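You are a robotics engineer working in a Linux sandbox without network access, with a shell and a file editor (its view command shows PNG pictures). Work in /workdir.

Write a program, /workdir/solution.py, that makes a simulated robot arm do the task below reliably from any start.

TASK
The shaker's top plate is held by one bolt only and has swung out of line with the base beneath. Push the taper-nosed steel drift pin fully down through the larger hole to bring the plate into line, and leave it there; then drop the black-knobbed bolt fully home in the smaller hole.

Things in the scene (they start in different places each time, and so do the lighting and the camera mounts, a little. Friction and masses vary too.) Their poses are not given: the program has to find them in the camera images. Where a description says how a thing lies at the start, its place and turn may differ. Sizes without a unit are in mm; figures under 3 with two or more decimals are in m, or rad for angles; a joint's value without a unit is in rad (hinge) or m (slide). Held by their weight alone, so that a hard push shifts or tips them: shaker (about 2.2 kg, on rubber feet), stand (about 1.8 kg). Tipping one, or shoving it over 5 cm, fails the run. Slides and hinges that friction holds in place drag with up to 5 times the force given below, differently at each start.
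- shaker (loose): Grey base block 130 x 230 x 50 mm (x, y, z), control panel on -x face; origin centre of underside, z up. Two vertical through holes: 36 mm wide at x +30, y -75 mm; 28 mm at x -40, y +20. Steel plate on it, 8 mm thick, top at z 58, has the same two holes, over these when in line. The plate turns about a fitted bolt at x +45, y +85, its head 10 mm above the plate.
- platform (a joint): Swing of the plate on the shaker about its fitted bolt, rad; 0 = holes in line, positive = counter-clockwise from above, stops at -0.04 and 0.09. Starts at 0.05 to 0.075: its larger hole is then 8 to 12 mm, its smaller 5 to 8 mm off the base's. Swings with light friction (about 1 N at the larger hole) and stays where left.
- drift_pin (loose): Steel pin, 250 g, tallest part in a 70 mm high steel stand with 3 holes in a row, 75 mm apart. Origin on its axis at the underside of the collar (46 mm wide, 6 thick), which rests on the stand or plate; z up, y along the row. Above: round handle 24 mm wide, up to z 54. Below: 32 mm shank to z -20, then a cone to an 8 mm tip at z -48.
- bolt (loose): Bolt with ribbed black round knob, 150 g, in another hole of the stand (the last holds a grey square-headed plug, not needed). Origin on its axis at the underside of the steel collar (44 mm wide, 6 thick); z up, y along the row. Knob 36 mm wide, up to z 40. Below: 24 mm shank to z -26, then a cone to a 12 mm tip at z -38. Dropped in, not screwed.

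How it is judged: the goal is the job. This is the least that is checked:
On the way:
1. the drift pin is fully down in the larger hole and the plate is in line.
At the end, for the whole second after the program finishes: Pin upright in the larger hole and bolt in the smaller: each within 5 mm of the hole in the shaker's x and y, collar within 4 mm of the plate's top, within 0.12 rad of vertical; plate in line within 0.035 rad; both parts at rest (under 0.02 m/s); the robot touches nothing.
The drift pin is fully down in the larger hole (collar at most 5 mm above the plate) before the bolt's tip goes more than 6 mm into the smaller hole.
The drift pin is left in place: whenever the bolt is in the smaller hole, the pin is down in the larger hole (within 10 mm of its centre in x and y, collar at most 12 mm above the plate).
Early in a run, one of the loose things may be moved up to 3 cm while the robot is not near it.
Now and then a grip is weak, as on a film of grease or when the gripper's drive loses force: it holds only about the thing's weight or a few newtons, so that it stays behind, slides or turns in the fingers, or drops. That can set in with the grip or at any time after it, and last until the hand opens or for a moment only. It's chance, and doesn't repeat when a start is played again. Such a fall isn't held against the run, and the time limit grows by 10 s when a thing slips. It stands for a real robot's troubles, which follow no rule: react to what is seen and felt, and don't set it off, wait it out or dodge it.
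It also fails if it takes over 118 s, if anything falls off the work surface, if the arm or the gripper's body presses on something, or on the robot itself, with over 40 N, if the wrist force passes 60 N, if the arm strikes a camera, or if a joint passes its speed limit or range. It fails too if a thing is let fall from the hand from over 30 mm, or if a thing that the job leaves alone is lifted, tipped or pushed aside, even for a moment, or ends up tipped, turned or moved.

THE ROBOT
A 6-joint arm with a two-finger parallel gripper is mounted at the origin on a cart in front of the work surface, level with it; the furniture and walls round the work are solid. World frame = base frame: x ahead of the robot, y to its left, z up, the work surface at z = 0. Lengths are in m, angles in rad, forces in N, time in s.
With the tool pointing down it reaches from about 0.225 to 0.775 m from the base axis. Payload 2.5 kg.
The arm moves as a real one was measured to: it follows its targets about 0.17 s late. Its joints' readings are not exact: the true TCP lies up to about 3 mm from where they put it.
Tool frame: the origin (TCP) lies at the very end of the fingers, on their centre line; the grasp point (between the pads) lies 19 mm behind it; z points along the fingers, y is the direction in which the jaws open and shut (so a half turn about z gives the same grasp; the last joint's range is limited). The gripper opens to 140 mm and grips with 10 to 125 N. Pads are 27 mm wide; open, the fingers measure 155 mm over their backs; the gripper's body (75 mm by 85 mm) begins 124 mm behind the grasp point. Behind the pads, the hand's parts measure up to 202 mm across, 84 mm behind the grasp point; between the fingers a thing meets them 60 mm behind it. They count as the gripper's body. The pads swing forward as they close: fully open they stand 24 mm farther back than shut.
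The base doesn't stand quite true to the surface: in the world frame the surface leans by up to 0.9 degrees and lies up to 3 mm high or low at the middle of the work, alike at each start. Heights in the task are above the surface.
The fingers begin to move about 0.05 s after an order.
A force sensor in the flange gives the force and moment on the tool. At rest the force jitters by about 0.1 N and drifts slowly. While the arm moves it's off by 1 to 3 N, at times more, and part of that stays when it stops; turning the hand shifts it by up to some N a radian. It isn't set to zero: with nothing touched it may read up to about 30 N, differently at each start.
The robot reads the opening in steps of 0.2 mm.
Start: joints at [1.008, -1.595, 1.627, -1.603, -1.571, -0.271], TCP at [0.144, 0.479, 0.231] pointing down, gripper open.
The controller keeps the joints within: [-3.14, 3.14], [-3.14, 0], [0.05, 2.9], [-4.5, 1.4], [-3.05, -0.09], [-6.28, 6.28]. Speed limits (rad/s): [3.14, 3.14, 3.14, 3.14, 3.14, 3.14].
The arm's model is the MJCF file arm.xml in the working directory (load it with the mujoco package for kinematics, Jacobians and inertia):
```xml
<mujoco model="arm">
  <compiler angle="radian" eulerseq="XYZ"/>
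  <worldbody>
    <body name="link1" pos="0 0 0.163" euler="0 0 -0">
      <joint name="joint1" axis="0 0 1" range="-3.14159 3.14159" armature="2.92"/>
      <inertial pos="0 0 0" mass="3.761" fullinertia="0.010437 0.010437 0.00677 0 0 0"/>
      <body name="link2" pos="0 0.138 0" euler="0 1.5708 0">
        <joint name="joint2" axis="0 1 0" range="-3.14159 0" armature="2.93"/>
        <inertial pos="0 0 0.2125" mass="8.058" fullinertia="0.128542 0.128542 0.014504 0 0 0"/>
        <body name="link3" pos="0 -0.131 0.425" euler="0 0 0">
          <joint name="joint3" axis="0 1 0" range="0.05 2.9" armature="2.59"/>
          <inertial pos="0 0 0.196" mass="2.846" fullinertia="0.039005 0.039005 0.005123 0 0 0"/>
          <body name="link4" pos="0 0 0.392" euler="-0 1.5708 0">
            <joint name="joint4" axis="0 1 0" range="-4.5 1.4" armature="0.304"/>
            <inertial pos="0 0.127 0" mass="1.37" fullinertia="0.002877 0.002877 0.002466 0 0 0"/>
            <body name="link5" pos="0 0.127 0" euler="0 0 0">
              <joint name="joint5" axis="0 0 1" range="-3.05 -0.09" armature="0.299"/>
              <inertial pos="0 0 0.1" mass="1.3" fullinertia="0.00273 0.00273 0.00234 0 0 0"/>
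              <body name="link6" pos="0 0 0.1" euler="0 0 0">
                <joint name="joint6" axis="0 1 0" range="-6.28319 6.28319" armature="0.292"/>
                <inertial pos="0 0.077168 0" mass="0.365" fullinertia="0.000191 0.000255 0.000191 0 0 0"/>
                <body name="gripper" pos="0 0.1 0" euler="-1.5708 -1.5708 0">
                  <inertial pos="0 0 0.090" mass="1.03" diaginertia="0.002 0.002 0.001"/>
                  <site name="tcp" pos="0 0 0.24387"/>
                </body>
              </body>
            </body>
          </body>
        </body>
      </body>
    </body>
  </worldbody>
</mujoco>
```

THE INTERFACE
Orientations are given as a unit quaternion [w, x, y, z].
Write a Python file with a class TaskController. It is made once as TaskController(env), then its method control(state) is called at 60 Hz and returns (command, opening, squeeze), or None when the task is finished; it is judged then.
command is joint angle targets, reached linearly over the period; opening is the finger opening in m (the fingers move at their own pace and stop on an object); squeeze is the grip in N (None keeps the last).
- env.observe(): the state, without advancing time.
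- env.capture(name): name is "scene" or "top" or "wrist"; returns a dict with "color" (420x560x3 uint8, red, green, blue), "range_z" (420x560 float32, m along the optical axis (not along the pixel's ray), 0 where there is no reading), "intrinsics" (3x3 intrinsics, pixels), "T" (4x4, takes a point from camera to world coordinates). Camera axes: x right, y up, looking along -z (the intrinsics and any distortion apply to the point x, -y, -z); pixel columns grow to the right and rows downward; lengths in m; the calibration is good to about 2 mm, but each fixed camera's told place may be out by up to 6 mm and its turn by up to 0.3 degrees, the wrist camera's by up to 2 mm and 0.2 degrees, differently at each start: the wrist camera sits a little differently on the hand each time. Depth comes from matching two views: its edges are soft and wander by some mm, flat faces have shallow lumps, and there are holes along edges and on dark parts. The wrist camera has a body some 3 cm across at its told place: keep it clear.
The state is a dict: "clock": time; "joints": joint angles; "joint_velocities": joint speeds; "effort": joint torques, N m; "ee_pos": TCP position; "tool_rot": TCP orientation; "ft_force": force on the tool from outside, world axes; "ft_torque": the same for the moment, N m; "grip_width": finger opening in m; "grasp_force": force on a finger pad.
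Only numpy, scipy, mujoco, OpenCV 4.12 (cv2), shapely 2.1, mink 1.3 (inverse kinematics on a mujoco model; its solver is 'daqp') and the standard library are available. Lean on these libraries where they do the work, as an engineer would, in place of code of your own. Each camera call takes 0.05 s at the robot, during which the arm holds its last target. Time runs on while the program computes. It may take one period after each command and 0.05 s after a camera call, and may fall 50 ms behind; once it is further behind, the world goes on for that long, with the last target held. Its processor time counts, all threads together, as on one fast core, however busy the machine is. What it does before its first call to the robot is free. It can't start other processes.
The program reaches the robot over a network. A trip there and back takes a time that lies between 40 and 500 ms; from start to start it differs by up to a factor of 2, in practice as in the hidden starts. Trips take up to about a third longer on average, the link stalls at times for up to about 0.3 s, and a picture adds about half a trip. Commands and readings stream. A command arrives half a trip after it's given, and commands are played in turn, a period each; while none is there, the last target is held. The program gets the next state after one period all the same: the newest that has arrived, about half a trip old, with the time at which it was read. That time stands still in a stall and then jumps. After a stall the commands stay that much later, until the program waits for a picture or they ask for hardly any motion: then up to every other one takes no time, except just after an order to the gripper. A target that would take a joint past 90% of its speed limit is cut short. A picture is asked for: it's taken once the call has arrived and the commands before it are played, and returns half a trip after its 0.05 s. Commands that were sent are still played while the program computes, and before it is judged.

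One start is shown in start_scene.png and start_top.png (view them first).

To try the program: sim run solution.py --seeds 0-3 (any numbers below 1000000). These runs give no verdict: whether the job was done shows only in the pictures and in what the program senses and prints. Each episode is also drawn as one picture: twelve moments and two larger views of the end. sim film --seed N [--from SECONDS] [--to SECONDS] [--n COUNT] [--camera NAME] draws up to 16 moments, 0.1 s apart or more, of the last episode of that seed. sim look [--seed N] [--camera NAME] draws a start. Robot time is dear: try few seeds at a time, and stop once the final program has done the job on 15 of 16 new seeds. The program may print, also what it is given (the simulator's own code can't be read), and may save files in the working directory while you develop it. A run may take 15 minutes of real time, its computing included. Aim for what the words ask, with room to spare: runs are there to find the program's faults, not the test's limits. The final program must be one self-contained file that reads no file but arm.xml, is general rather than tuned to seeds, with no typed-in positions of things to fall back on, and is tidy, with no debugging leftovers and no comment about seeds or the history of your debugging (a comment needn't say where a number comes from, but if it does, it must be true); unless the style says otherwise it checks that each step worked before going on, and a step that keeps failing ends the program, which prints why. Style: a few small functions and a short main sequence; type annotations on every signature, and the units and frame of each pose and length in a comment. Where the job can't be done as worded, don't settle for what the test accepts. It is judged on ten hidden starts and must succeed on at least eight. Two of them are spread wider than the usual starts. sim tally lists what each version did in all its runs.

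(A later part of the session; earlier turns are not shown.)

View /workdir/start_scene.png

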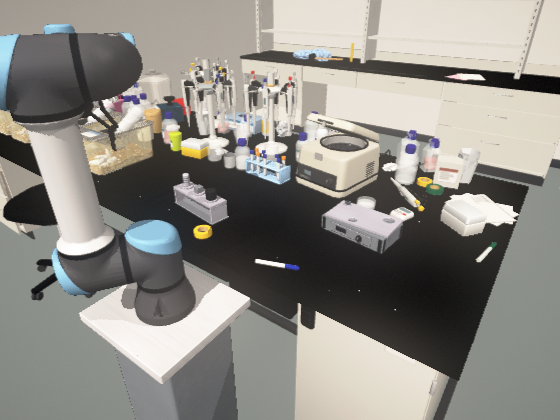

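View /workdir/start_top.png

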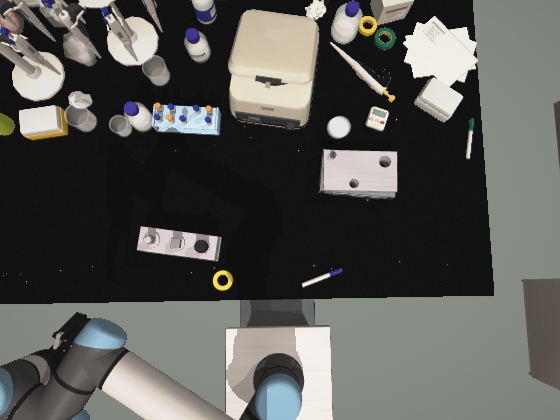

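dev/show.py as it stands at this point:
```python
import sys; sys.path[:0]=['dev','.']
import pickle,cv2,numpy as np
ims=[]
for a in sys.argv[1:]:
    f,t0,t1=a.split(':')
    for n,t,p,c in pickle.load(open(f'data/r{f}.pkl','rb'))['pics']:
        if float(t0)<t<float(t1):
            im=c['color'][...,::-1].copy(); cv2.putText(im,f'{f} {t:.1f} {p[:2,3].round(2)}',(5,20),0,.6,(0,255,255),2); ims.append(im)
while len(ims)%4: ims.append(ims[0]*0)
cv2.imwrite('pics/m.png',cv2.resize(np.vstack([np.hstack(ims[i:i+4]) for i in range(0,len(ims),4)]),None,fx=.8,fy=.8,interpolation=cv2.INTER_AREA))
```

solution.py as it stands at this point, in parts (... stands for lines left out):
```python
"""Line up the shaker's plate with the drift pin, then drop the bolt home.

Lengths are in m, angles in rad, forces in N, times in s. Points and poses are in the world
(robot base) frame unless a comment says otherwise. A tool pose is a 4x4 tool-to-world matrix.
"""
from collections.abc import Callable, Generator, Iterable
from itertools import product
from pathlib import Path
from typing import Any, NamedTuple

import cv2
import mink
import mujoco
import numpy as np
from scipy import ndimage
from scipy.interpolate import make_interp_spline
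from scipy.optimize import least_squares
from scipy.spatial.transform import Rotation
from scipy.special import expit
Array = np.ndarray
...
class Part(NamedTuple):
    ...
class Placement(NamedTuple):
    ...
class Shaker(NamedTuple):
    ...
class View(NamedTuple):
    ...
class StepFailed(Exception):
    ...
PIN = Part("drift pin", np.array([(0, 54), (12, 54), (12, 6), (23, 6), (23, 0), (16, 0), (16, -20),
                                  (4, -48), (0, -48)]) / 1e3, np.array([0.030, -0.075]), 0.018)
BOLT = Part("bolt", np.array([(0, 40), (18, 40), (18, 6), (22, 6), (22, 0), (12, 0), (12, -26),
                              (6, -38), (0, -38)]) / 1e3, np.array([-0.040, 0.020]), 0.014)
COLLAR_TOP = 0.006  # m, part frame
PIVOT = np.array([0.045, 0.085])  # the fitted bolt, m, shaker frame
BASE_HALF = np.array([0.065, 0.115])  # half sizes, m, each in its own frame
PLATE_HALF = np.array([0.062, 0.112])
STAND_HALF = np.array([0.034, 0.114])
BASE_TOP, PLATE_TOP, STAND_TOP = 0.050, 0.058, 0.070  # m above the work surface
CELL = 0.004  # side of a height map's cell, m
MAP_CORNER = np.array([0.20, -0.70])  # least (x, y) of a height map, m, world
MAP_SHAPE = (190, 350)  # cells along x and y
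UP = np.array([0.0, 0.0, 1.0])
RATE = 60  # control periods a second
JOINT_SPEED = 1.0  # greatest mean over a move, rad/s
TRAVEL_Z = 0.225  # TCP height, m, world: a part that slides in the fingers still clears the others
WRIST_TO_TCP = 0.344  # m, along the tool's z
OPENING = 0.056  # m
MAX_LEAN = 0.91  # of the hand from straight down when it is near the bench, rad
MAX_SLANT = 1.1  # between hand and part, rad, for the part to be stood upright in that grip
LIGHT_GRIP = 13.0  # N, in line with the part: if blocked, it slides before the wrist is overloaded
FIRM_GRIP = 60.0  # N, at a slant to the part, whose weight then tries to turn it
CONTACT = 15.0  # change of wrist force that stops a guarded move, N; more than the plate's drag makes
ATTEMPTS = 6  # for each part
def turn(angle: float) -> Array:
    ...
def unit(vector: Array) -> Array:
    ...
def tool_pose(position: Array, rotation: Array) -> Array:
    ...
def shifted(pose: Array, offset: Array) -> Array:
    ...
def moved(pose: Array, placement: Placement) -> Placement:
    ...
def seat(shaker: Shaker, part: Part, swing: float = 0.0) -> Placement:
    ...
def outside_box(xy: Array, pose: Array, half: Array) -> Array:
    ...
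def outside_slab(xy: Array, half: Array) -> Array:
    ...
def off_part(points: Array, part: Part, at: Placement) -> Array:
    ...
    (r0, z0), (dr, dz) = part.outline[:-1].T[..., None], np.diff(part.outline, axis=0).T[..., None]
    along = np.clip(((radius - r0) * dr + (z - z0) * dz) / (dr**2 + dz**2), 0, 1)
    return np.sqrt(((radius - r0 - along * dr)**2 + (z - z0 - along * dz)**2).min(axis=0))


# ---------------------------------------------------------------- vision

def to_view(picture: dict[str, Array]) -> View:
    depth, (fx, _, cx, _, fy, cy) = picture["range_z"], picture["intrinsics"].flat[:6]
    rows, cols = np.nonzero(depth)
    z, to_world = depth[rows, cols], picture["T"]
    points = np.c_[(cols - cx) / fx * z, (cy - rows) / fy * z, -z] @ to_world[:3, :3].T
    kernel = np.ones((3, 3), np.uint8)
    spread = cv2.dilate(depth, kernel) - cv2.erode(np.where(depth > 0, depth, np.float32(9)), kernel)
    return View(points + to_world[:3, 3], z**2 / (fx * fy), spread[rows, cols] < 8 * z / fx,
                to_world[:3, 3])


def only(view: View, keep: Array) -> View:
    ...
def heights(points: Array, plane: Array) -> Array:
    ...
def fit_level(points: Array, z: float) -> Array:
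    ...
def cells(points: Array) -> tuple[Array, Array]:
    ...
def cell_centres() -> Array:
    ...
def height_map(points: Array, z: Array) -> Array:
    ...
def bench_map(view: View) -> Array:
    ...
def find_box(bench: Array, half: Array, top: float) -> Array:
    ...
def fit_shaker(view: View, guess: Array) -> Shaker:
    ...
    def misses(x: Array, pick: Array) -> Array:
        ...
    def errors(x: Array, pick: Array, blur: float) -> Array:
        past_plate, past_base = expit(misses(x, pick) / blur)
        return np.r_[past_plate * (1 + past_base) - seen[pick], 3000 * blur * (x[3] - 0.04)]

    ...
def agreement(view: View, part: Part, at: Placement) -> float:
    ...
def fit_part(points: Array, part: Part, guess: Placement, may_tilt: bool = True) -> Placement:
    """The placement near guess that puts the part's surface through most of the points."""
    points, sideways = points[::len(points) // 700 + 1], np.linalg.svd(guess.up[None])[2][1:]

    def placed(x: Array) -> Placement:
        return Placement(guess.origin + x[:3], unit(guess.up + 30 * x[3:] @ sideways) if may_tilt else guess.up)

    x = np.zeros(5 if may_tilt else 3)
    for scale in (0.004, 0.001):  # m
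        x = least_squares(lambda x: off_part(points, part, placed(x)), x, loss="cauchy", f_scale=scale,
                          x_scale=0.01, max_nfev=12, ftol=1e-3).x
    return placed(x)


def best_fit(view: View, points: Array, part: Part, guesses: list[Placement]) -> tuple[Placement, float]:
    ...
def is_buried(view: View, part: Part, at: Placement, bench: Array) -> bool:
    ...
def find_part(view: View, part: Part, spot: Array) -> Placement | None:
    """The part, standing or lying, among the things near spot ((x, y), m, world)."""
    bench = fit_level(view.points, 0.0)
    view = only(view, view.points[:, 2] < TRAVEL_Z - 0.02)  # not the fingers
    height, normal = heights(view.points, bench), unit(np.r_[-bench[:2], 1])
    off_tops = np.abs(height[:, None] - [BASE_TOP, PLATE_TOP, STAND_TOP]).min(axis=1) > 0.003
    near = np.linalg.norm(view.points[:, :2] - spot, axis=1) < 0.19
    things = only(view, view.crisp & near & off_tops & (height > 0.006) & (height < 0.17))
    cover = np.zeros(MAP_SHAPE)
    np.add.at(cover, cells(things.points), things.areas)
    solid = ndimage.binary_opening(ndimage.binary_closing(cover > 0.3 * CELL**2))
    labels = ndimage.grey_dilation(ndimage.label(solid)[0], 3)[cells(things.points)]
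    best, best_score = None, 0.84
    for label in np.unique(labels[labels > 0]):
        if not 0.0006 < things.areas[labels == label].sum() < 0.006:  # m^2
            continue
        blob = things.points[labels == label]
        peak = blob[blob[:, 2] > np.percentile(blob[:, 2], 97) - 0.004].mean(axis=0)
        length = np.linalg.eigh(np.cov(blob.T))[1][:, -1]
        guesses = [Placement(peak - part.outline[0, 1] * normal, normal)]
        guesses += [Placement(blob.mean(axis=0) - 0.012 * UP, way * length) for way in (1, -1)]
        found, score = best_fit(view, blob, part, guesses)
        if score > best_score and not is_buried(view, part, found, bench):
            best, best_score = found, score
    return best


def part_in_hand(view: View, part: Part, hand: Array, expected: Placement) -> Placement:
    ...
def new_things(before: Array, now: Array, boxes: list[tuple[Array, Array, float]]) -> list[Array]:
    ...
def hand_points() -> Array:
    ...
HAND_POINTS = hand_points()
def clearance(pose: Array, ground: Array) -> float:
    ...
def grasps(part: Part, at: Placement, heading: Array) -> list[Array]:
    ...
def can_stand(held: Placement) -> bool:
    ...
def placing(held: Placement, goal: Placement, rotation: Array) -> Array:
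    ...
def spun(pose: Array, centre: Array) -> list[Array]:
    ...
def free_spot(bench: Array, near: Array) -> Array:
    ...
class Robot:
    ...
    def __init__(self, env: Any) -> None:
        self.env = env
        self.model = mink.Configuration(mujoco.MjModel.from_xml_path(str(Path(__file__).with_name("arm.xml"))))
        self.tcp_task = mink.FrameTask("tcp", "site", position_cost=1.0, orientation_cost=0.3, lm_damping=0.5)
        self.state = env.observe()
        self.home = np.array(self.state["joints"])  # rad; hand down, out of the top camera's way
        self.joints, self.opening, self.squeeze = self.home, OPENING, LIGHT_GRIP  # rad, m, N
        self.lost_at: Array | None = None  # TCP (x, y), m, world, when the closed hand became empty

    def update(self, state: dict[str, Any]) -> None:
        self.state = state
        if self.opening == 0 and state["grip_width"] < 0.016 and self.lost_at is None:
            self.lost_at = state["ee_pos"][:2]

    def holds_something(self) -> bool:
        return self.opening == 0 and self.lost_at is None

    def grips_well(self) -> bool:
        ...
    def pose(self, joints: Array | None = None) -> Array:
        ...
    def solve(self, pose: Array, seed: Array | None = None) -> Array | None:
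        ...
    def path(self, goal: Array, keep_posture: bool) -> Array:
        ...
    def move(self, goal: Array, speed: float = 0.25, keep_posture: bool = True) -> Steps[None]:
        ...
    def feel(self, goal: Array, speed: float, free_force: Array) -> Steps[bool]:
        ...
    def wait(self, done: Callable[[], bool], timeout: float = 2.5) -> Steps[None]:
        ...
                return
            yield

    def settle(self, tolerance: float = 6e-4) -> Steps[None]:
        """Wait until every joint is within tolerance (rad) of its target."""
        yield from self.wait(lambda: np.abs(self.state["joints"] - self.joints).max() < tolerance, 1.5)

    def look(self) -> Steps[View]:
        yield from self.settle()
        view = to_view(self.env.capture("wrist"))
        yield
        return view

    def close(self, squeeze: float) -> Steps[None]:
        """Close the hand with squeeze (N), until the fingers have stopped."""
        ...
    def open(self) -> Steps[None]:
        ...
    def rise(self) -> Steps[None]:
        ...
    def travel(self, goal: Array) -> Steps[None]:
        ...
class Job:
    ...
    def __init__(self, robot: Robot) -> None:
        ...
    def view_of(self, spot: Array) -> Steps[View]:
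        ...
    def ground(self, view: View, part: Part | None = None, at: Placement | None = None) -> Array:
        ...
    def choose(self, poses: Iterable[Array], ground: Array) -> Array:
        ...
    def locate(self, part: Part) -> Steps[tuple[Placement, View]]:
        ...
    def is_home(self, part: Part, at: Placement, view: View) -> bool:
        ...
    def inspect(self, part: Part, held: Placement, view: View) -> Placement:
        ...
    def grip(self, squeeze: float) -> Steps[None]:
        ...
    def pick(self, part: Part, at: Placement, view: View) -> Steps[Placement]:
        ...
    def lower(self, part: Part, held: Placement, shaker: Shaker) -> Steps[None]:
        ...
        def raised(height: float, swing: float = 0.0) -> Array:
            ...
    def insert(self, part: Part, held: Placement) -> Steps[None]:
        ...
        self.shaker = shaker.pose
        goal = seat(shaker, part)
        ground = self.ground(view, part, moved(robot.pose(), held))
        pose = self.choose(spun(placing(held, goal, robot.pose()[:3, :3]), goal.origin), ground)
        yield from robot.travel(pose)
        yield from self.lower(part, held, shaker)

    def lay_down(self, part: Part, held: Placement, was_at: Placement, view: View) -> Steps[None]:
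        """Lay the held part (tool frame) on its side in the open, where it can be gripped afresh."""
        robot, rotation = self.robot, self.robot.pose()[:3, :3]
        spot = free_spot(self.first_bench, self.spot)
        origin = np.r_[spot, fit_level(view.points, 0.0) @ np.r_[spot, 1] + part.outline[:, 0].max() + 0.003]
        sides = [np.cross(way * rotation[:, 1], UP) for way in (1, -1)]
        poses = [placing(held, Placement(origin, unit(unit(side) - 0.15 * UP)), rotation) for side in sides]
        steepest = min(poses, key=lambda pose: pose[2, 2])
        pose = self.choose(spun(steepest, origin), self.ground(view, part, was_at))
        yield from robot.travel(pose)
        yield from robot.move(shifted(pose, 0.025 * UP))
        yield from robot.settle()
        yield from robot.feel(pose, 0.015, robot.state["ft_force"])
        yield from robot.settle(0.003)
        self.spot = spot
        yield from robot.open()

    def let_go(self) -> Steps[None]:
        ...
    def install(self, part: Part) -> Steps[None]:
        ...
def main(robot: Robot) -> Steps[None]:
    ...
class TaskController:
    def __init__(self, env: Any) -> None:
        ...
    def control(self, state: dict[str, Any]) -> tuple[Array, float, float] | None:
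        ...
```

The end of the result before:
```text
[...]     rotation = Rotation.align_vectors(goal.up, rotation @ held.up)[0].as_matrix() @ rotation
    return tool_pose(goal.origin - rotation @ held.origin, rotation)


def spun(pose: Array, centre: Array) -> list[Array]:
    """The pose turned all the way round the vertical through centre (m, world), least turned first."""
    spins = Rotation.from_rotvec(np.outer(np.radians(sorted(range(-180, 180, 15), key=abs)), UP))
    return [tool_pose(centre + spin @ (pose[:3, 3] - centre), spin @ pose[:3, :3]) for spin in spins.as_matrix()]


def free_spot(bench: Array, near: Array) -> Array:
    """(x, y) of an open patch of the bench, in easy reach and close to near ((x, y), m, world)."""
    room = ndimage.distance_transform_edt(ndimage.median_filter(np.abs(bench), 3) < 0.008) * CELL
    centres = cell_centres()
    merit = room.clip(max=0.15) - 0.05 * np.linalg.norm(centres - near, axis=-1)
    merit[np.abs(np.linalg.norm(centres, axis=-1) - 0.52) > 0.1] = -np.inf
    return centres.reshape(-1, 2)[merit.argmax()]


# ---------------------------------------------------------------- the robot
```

```bash
cd /workdir; python - <<'E'
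s=open('solution.py').read()
def rep(a,b):
    global s
    assert s.count(a)==1,a
    s=s.replace(a,b)
rep('str(Path(__file__).with_name("arm.xml"))','"arm.xml"')
rep("from pathlib import Path\n","")
rep('''def to_view(picture: dict[str, Array]) -> View:
''','''def to_view(picture: dict[str, Array]) -> View:
    """A camera's depth picture as points in the world."""
''')
rep('''        past_plate, past_base = expit''','''        """Predicted less seen level of each ray, edges blurred (m); last, a faint pull on the swing."""
        past_plate, past_base = expit''')
rep("    best, best_score = None, 0.84\n","    best, best_score = None, 0.84  # least agreement that is believed\n")
rep("    x = np.zeros(5 if may_tilt else 3)\n","    x = np.zeros(5 if may_tilt else 3)  # shift (m), and tilt scaled to a like size\n")
rep('''was_at: Placement, view: View) -> Steps[None]:
        """Lay the held part (tool frame) on its side in the open, where it can be gripped afresh."""''','''was_at: Placement, view: View) -> Steps[None]:
        """Lay the held part (tool frame) on its side in the open, where it can be gripped afresh.
        The view was taken before the pick, and shows the part at was_at (world)."""''')
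rep('''    def look(self) -> Steps[View]:
''','''    def look(self) -> Steps[View]:
        """Take a wrist picture once the arm is still."""
''')
rep('''    def update(self, state: dict[str, Any]) -> None:
''','''    def update(self, state: dict[str, Any]) -> None:
        """Take in new readings; fingers closed to under 16 mm hold no part."""
''')
open('solution.py','w').write(s)
E
sim run solution.py --seeds 1000-1007
```

```text
seed 1000: ran (49.76 s, 2.44 s of it while the program computed)
  peaks (forces smoothed over 0.04 s; joint_speed as a share of its limit): {'wrist_N': 6.83, 'joint_speed': 0.34}
  printed:
    drift pin: [ 0.2 -0.3 -0.2] mm from its seat, plate at 0.009 rad
    bolt: [-1.3 -0.1  0.1] mm from its seat, plate at 0.009 rad
    Done: the plate is in line, and the pin and the bolt are home.
seed 1001: ran (51.53 s, 3.08 s of it while the program computed)
  peaks (forces smoothed over 0.04 s; joint_speed as a share of its limit): {'wrist_N': 4.08, 'joint_speed': 0.52}
  printed:
    drift pin: [-0.9 -1.1 -0.2] mm from its seat, plate at 0.006 rad
    bolt: [-0.8 -0.7 -0.2] mm from its seat, plate at 0.001 rad
    Done: the plate is in line, and the pin and the bolt are home.
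seed 1002: ran (51.09 s, 3.03 s of it while the program computed)
  peaks (forces smoothed over 0.04 s; joint_speed as a share of its limit): {'wrist_N': 5.12, 'joint_speed': 0.44}
  printed:
    drift pin: [-0.9  0.3 -0.3] mm from its seat, plate at 0.008 rad
    bolt: [-1.  -1.5 -0. ] mm from its seat, plate at -0.001 rad
    Done: the plate is in line, and the pin and the bolt are home.
seed 1003: ran (47.05 s, 2.53 s of it while the program computed)
  peaks (forces smoothed over 0.04 s; joint_speed as a share of its limit): {'wrist_N': 5.14, 'joint_speed': 0.45}
  printed:
    drift pin: [-0.5  0.  -0. ] mm from its seat, plate at 0.008 rad
    bolt: [-1.3 -1.2 -0.1] mm from its seat, plate at 0.002 rad
    Done: the plate is in line, and the pin and the bolt are home.
seed 1004: ran (47.48 s, 3.0 s of it while the program computed)
  peaks (forces smoothed over 0.04 s; joint_speed as a share of its limit): {'wrist_N': 5.05, 'joint_speed': 0.49}
  printed:
    drift pin: [-0.2  0.2 -0.3] mm from its seat, plate at 0.015 rad
    bolt: [-0.9 -1.3 -0.2] mm from its seat, plate at 0.005 rad
    Done: the plate is in line, and the pin and the bolt are home.
seed 1005: ran (54.21 s, 3.32 s of it while the program computed)
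  peaks (forces smoothed over 0.04 s; joint_speed as a share of its limit): {'wrist_N': 7.97, 'joint_speed': 0.39}
  printed:
    drift pin: [-0.9  1.3 -0.3] mm from its seat, plate at 0.005 rad
    bolt: [-0.8 -0.2  0.1] mm from its seat, plate at 0.001 rad
    Done: the plate is in line, and the pin and the bolt are home.
seed 1006: ran (57.44 s, 2.99 s of it while the program computed)
  peaks (forces smoothed over 0.04 s; joint_speed as a share of its limit): {'wrist_N': 4.73, 'joint_speed': 0.33}
  printed:
    drift pin: [ 0.5  1.  -0.3] mm from its seat, plate at 0.015 rad
    bolt: [-1.1 -0.9 -0.2] mm from its seat, plate at 0.011 rad
    Done: the plate is in line, and the pin and the bolt are home.
seed 1007: ran (54.71 s, 3.08 s of it while the program computed)
  peaks (forces smoothed over 0.04 s; joint_speed as a share of its limit): {'wrist_N': 5.78, 'joint_speed': 0.42}
  printed:
    drift pin: [ 0.1 -1.  -0. ] mm from its seat, plate at 0.008 rad
    bolt: [ 0.3 -1.   0. ] mm from its seat, plate at -0.004 rad
    Done: the plate is in line, and the pin and the bolt are home.
seed 1000 drawn, picture: /workdir/pics/film_34_1000.png
seed 1001 drawn, picture: /workdir/pics/film_34_1001.png
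seed 1002 drawn, picture: /workdir/pics/film_34_1002.png
seed 1003 drawn, picture: /workdir/pics/film_34_1003.png
seed 1004 drawn, picture: /workdir/pics/film_34_1004.png
seed 1005 drawn, picture: /workdir/pics/film_34_1005.png
seed 1006 drawn, picture: /workdir/pics/film_34_1006.png
seed 1007 drawn, picture: /workdir/pics/film_34_1007.png
8 run
```

```bash
cd /workdir; sim run solution.py --seeds 1008-1015; python - <<'E'
import glob,cv2,numpy as np
ims=[]
for s in range(1000,1016):
    im=cv2.imread(sorted(glob.glob(f'pics/film_*_{s}.png'))[-1])[675:,:600]
    im=cv2.resize(im,(440,330),interpolation=cv2.INTER_AREA);cv2.putText(im,str(s),(360,25),0,.8,(0,255,255),2);ims.append(im)
cv2.imwrite('pics/m.png',np.vstack([np.hstack(ims[i:i+4]) for i in range(0,16,4)]))
E
sim tally solution.py
```

View /workdir/pics/m.png

```text
seed 1008: ran (54.56 s, 2.98 s of it while the program computed)
  peaks (forces smoothed over 0.04 s; joint_speed as a share of its limit): {'wrist_N': 8.82, 'joint_speed': 0.31}
  printed:
    drift pin: [-1.1 -1.1 -0.1] mm from its seat, plate at 0.010 rad
    bolt: [-1.6 -0.6  0.1] mm from its seat, plate at 0.008 rad
    Done: the plate is in line, and the pin and the bolt are home.
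seed 1009: ran (53.25 s, 3.25 s of it while the program computed)
  peaks (forces smoothed over 0.04 s; joint_speed as a share of its limit): {'wrist_N': 3.7, 'joint_speed': 0.5}
  printed:
    drift pin: [ 0.4 -1.5 -0.1] mm from its seat, plate at 0.012 rad
    bolt: [ 0.6 -2.  -0.2] mm from its seat, plate at 0.002 rad
    Done: the plate is in line, and the pin and the bolt are home.
seed 1010: ran (49.02 s, 2.44 s of it while the program computed)
  peaks (forces smoothed over 0.04 s; joint_speed as a share of its limit): {'wrist_N': 4.65, 'joint_speed': 0.5}
  printed:
    drift pin: [-1.5 -0.2 -0.1] mm from its seat, plate at 0.006 rad
    bolt: [-0.4 -0.6 -0.1] mm from its seat, plate at -0.001 rad
    Done: the plate is in line, and the pin and the bolt are home.
seed 1011: ran (51.54 s, 3.04 s of it while the program computed)
  peaks (forces smoothed over 0.04 s; joint_speed as a share of its limit): {'wrist_N': 3.85, 'joint_speed': 0.5}
  printed:
    drift pin: [-1.1 -1.5 -0.2] mm from its seat, plate at 0.010 rad
    bolt: [-3.8 -0.4 -0.2] mm from its seat, plate at -0.002 rad
    Done: the plate is in line, and the pin and the bolt are home.
seed 1012: ran (51.82 s, 2.77 s of it while the program computed)
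  peaks (forces smoothed over 0.04 s; joint_speed as a share of its limit): {'wrist_N': 6.86, 'joint_speed': 0.38}
  printed:
    drift pin: [ 0.5  0.6 -0.4] mm from its seat, plate at 0.015 rad
    bolt: [-1.5 -1.1  0. ] mm from its seat, plate at 0.004 rad
    Done: the plate is in line, and the pin and the bolt are home.
seed 1013: ran (51.23 s, 2.53 s of it while the program computed)
  peaks (forces smoothed over 0.04 s; joint_speed as a share of its limit): {'wrist_N': 3.51, 'joint_speed': 0.45}
  printed:
    drift pin: [-0.4  0.2 -0.2] mm from its seat, plate at 0.015 rad
    bolt: [ 0.  -0.5 -0.2] mm from its seat, plate at 0.010 rad
    Done: the plate is in line, and the pin and the bolt are home.
seed 1014: ran (51.28 s, 3.32 s of it while the program computed)
  peaks (forces smoothed over 0.04 s; joint_speed as a share of its limit): {'wrist_N': 6.19, 'joint_speed': 0.39}
  printed:
    drift pin: [-1.   0.1 -0.2] mm from its seat, plate at 0.004 rad
    bolt: [-0.9 -1.4 -0. ] mm from its seat, plate at -0.003 rad
    Done: the plate is in line, and the pin and the bolt are home.
seed 1015: ran (55.44 s, 3.26 s of it while the program computed)
  peaks (forces smoothed over 0.04 s; joint_speed as a share of its limit): {'wrist_N': 7.58, 'joint_speed': 0.45}
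  printed:
    drift pin: [-0.8 -0.7 -0.1] mm from its seat, plate at 0.003 rad
    bolt: [-0.1 -1.6 -0. ] mm from its seat, plate at -0.005 rad
    Done: the plate is in line, and the pin and the bolt are home.
seed 1008 drawn, picture: /workdir/pics/film_42_1008.png
seed 1009 drawn, picture: /workdir/pics/film_42_1009.png
seed 1010 drawn, picture: /workdir/pics/film_42_1010.png
seed 1011 drawn, picture: /workdir/pics/film_42_1011.png
seed 1012 drawn, picture: /workdir/pics/film_42_1012.png
seed 1013 drawn, picture: /workdir/pics/film_42_1013.png
seed 1014 drawn, picture: /workdir/pics/film_42_1014.png
seed 1015 drawn, picture: /workdir/pics/film_42_1015.png
8 run
version 1, dev/probe0.py: 2 runs, on seeds 0-1; peak wrist force 0 N, highest fall 0 mm, largest shift of a thing to be left alone 0 mm
version 2, dev/probe1.py: 2 runs, on seeds 0-1; peak wrist force 11 N, highest fall 0 mm, largest shift of a thing to be left alone 0 mm
version 3, dbg.py: 2 runs, on seeds 0-1; peak wrist force 28 N, highest fall 0 mm, largest shift of a thing to be left alone 0 mm
version 4, dbg.py: 4 runs, on seeds 2-5; peak wrist force 6 N, highest fall 0 mm, largest shift of a thing to be left alone 0 mm
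version 5, dbg.py: 4 runs, on seeds 6-9; peak wrist force 12 N, highest fall 140 mm, largest shift of a thing to be left alone 0 mm
version 6, dbg.py: 2 runs, on seeds 6,9; peak wrist force 25 N, highest fall 88 mm, largest shift of a thing to be left alone 0 mm
version 7, dbg2.py: 4 runs, on seeds 10-13; peak wrist force 9 N, highest fall 84 mm, largest shift of a thing to be left alone 0 mm
version 8, dbg.py: 2 runs, on seeds 14-15; peak wrist force 56 N, highest fall 0 mm, largest shift of a thing to be left alone 0 mm
version 9, dbg.py: 2 runs, on seeds 15-16; peak wrist force 43 N, highest fall 0 mm, largest shift of a thing to be left alone 0 mm
version 10, dbg.py: 1 runs, on seeds 17; peak wrist force 7 N, highest fall 8 mm, largest shift of a thing to be left alone 0 mm
version 11, dbg.py: 1 runs, on seeds 17; peak wrist force 27 N, highest fall 5 mm, largest shift of a thing to be left alone 0 mm
version 12, solution.py as it stands: 16 runs, on seeds 1000-1015; peak wrist force 9 N, highest fall 0 mm, largest shift of a thing to be left alone 0 mm
```

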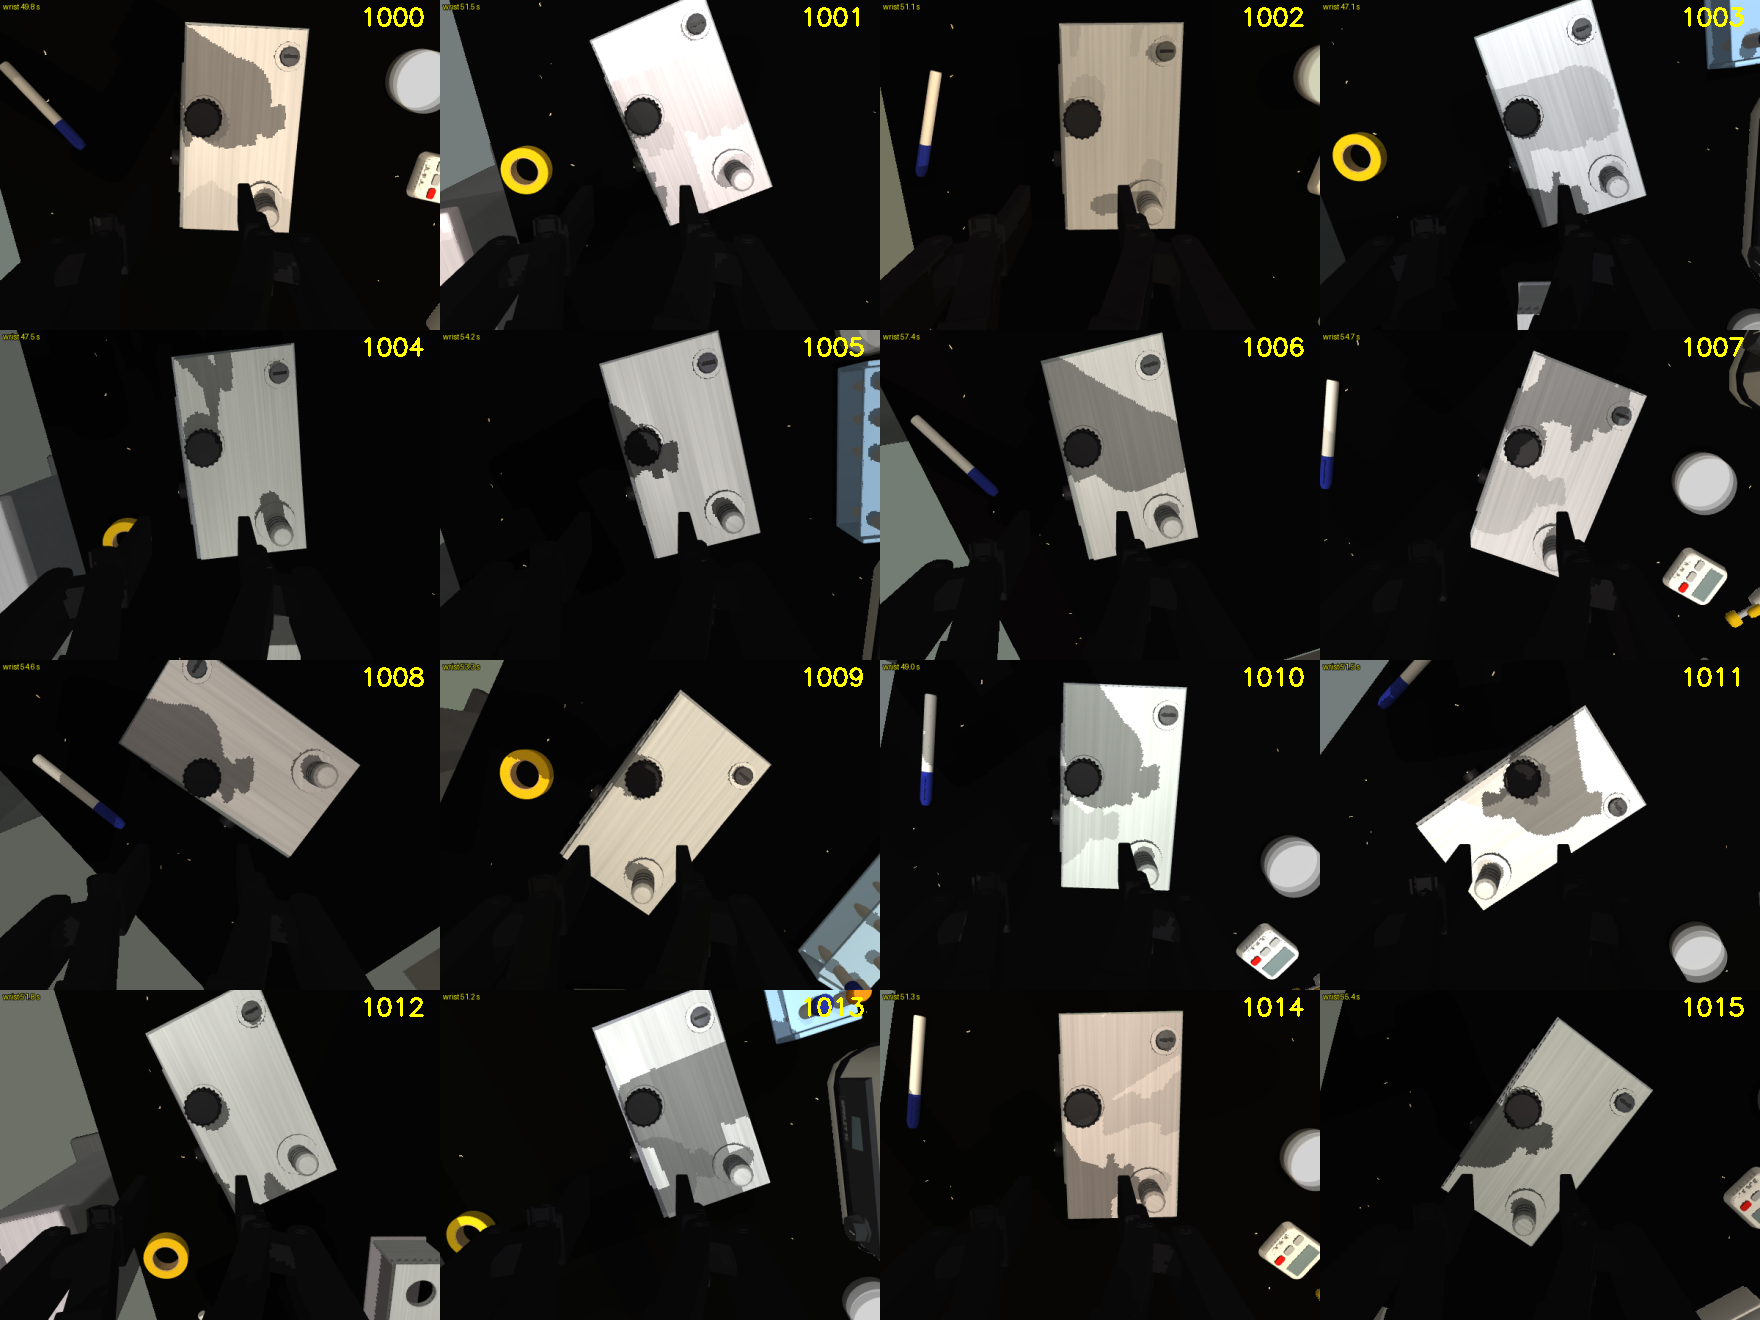

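```bash
cd /workdir; rm -rf dbg.py dbg2.py data __pycache__ dev/__pycache__; ls; sim tally solution.py | tail -1
```

```text
arm.xml
dev
pics
solution.py
start_scene.png
start_top.png
version 12, solution.py as it stands: 16 runs, on seeds 1000-1015; peak wrist force 9 N, highest fall 0 mm, largest shift of a thing to be left alone 0 mm
```

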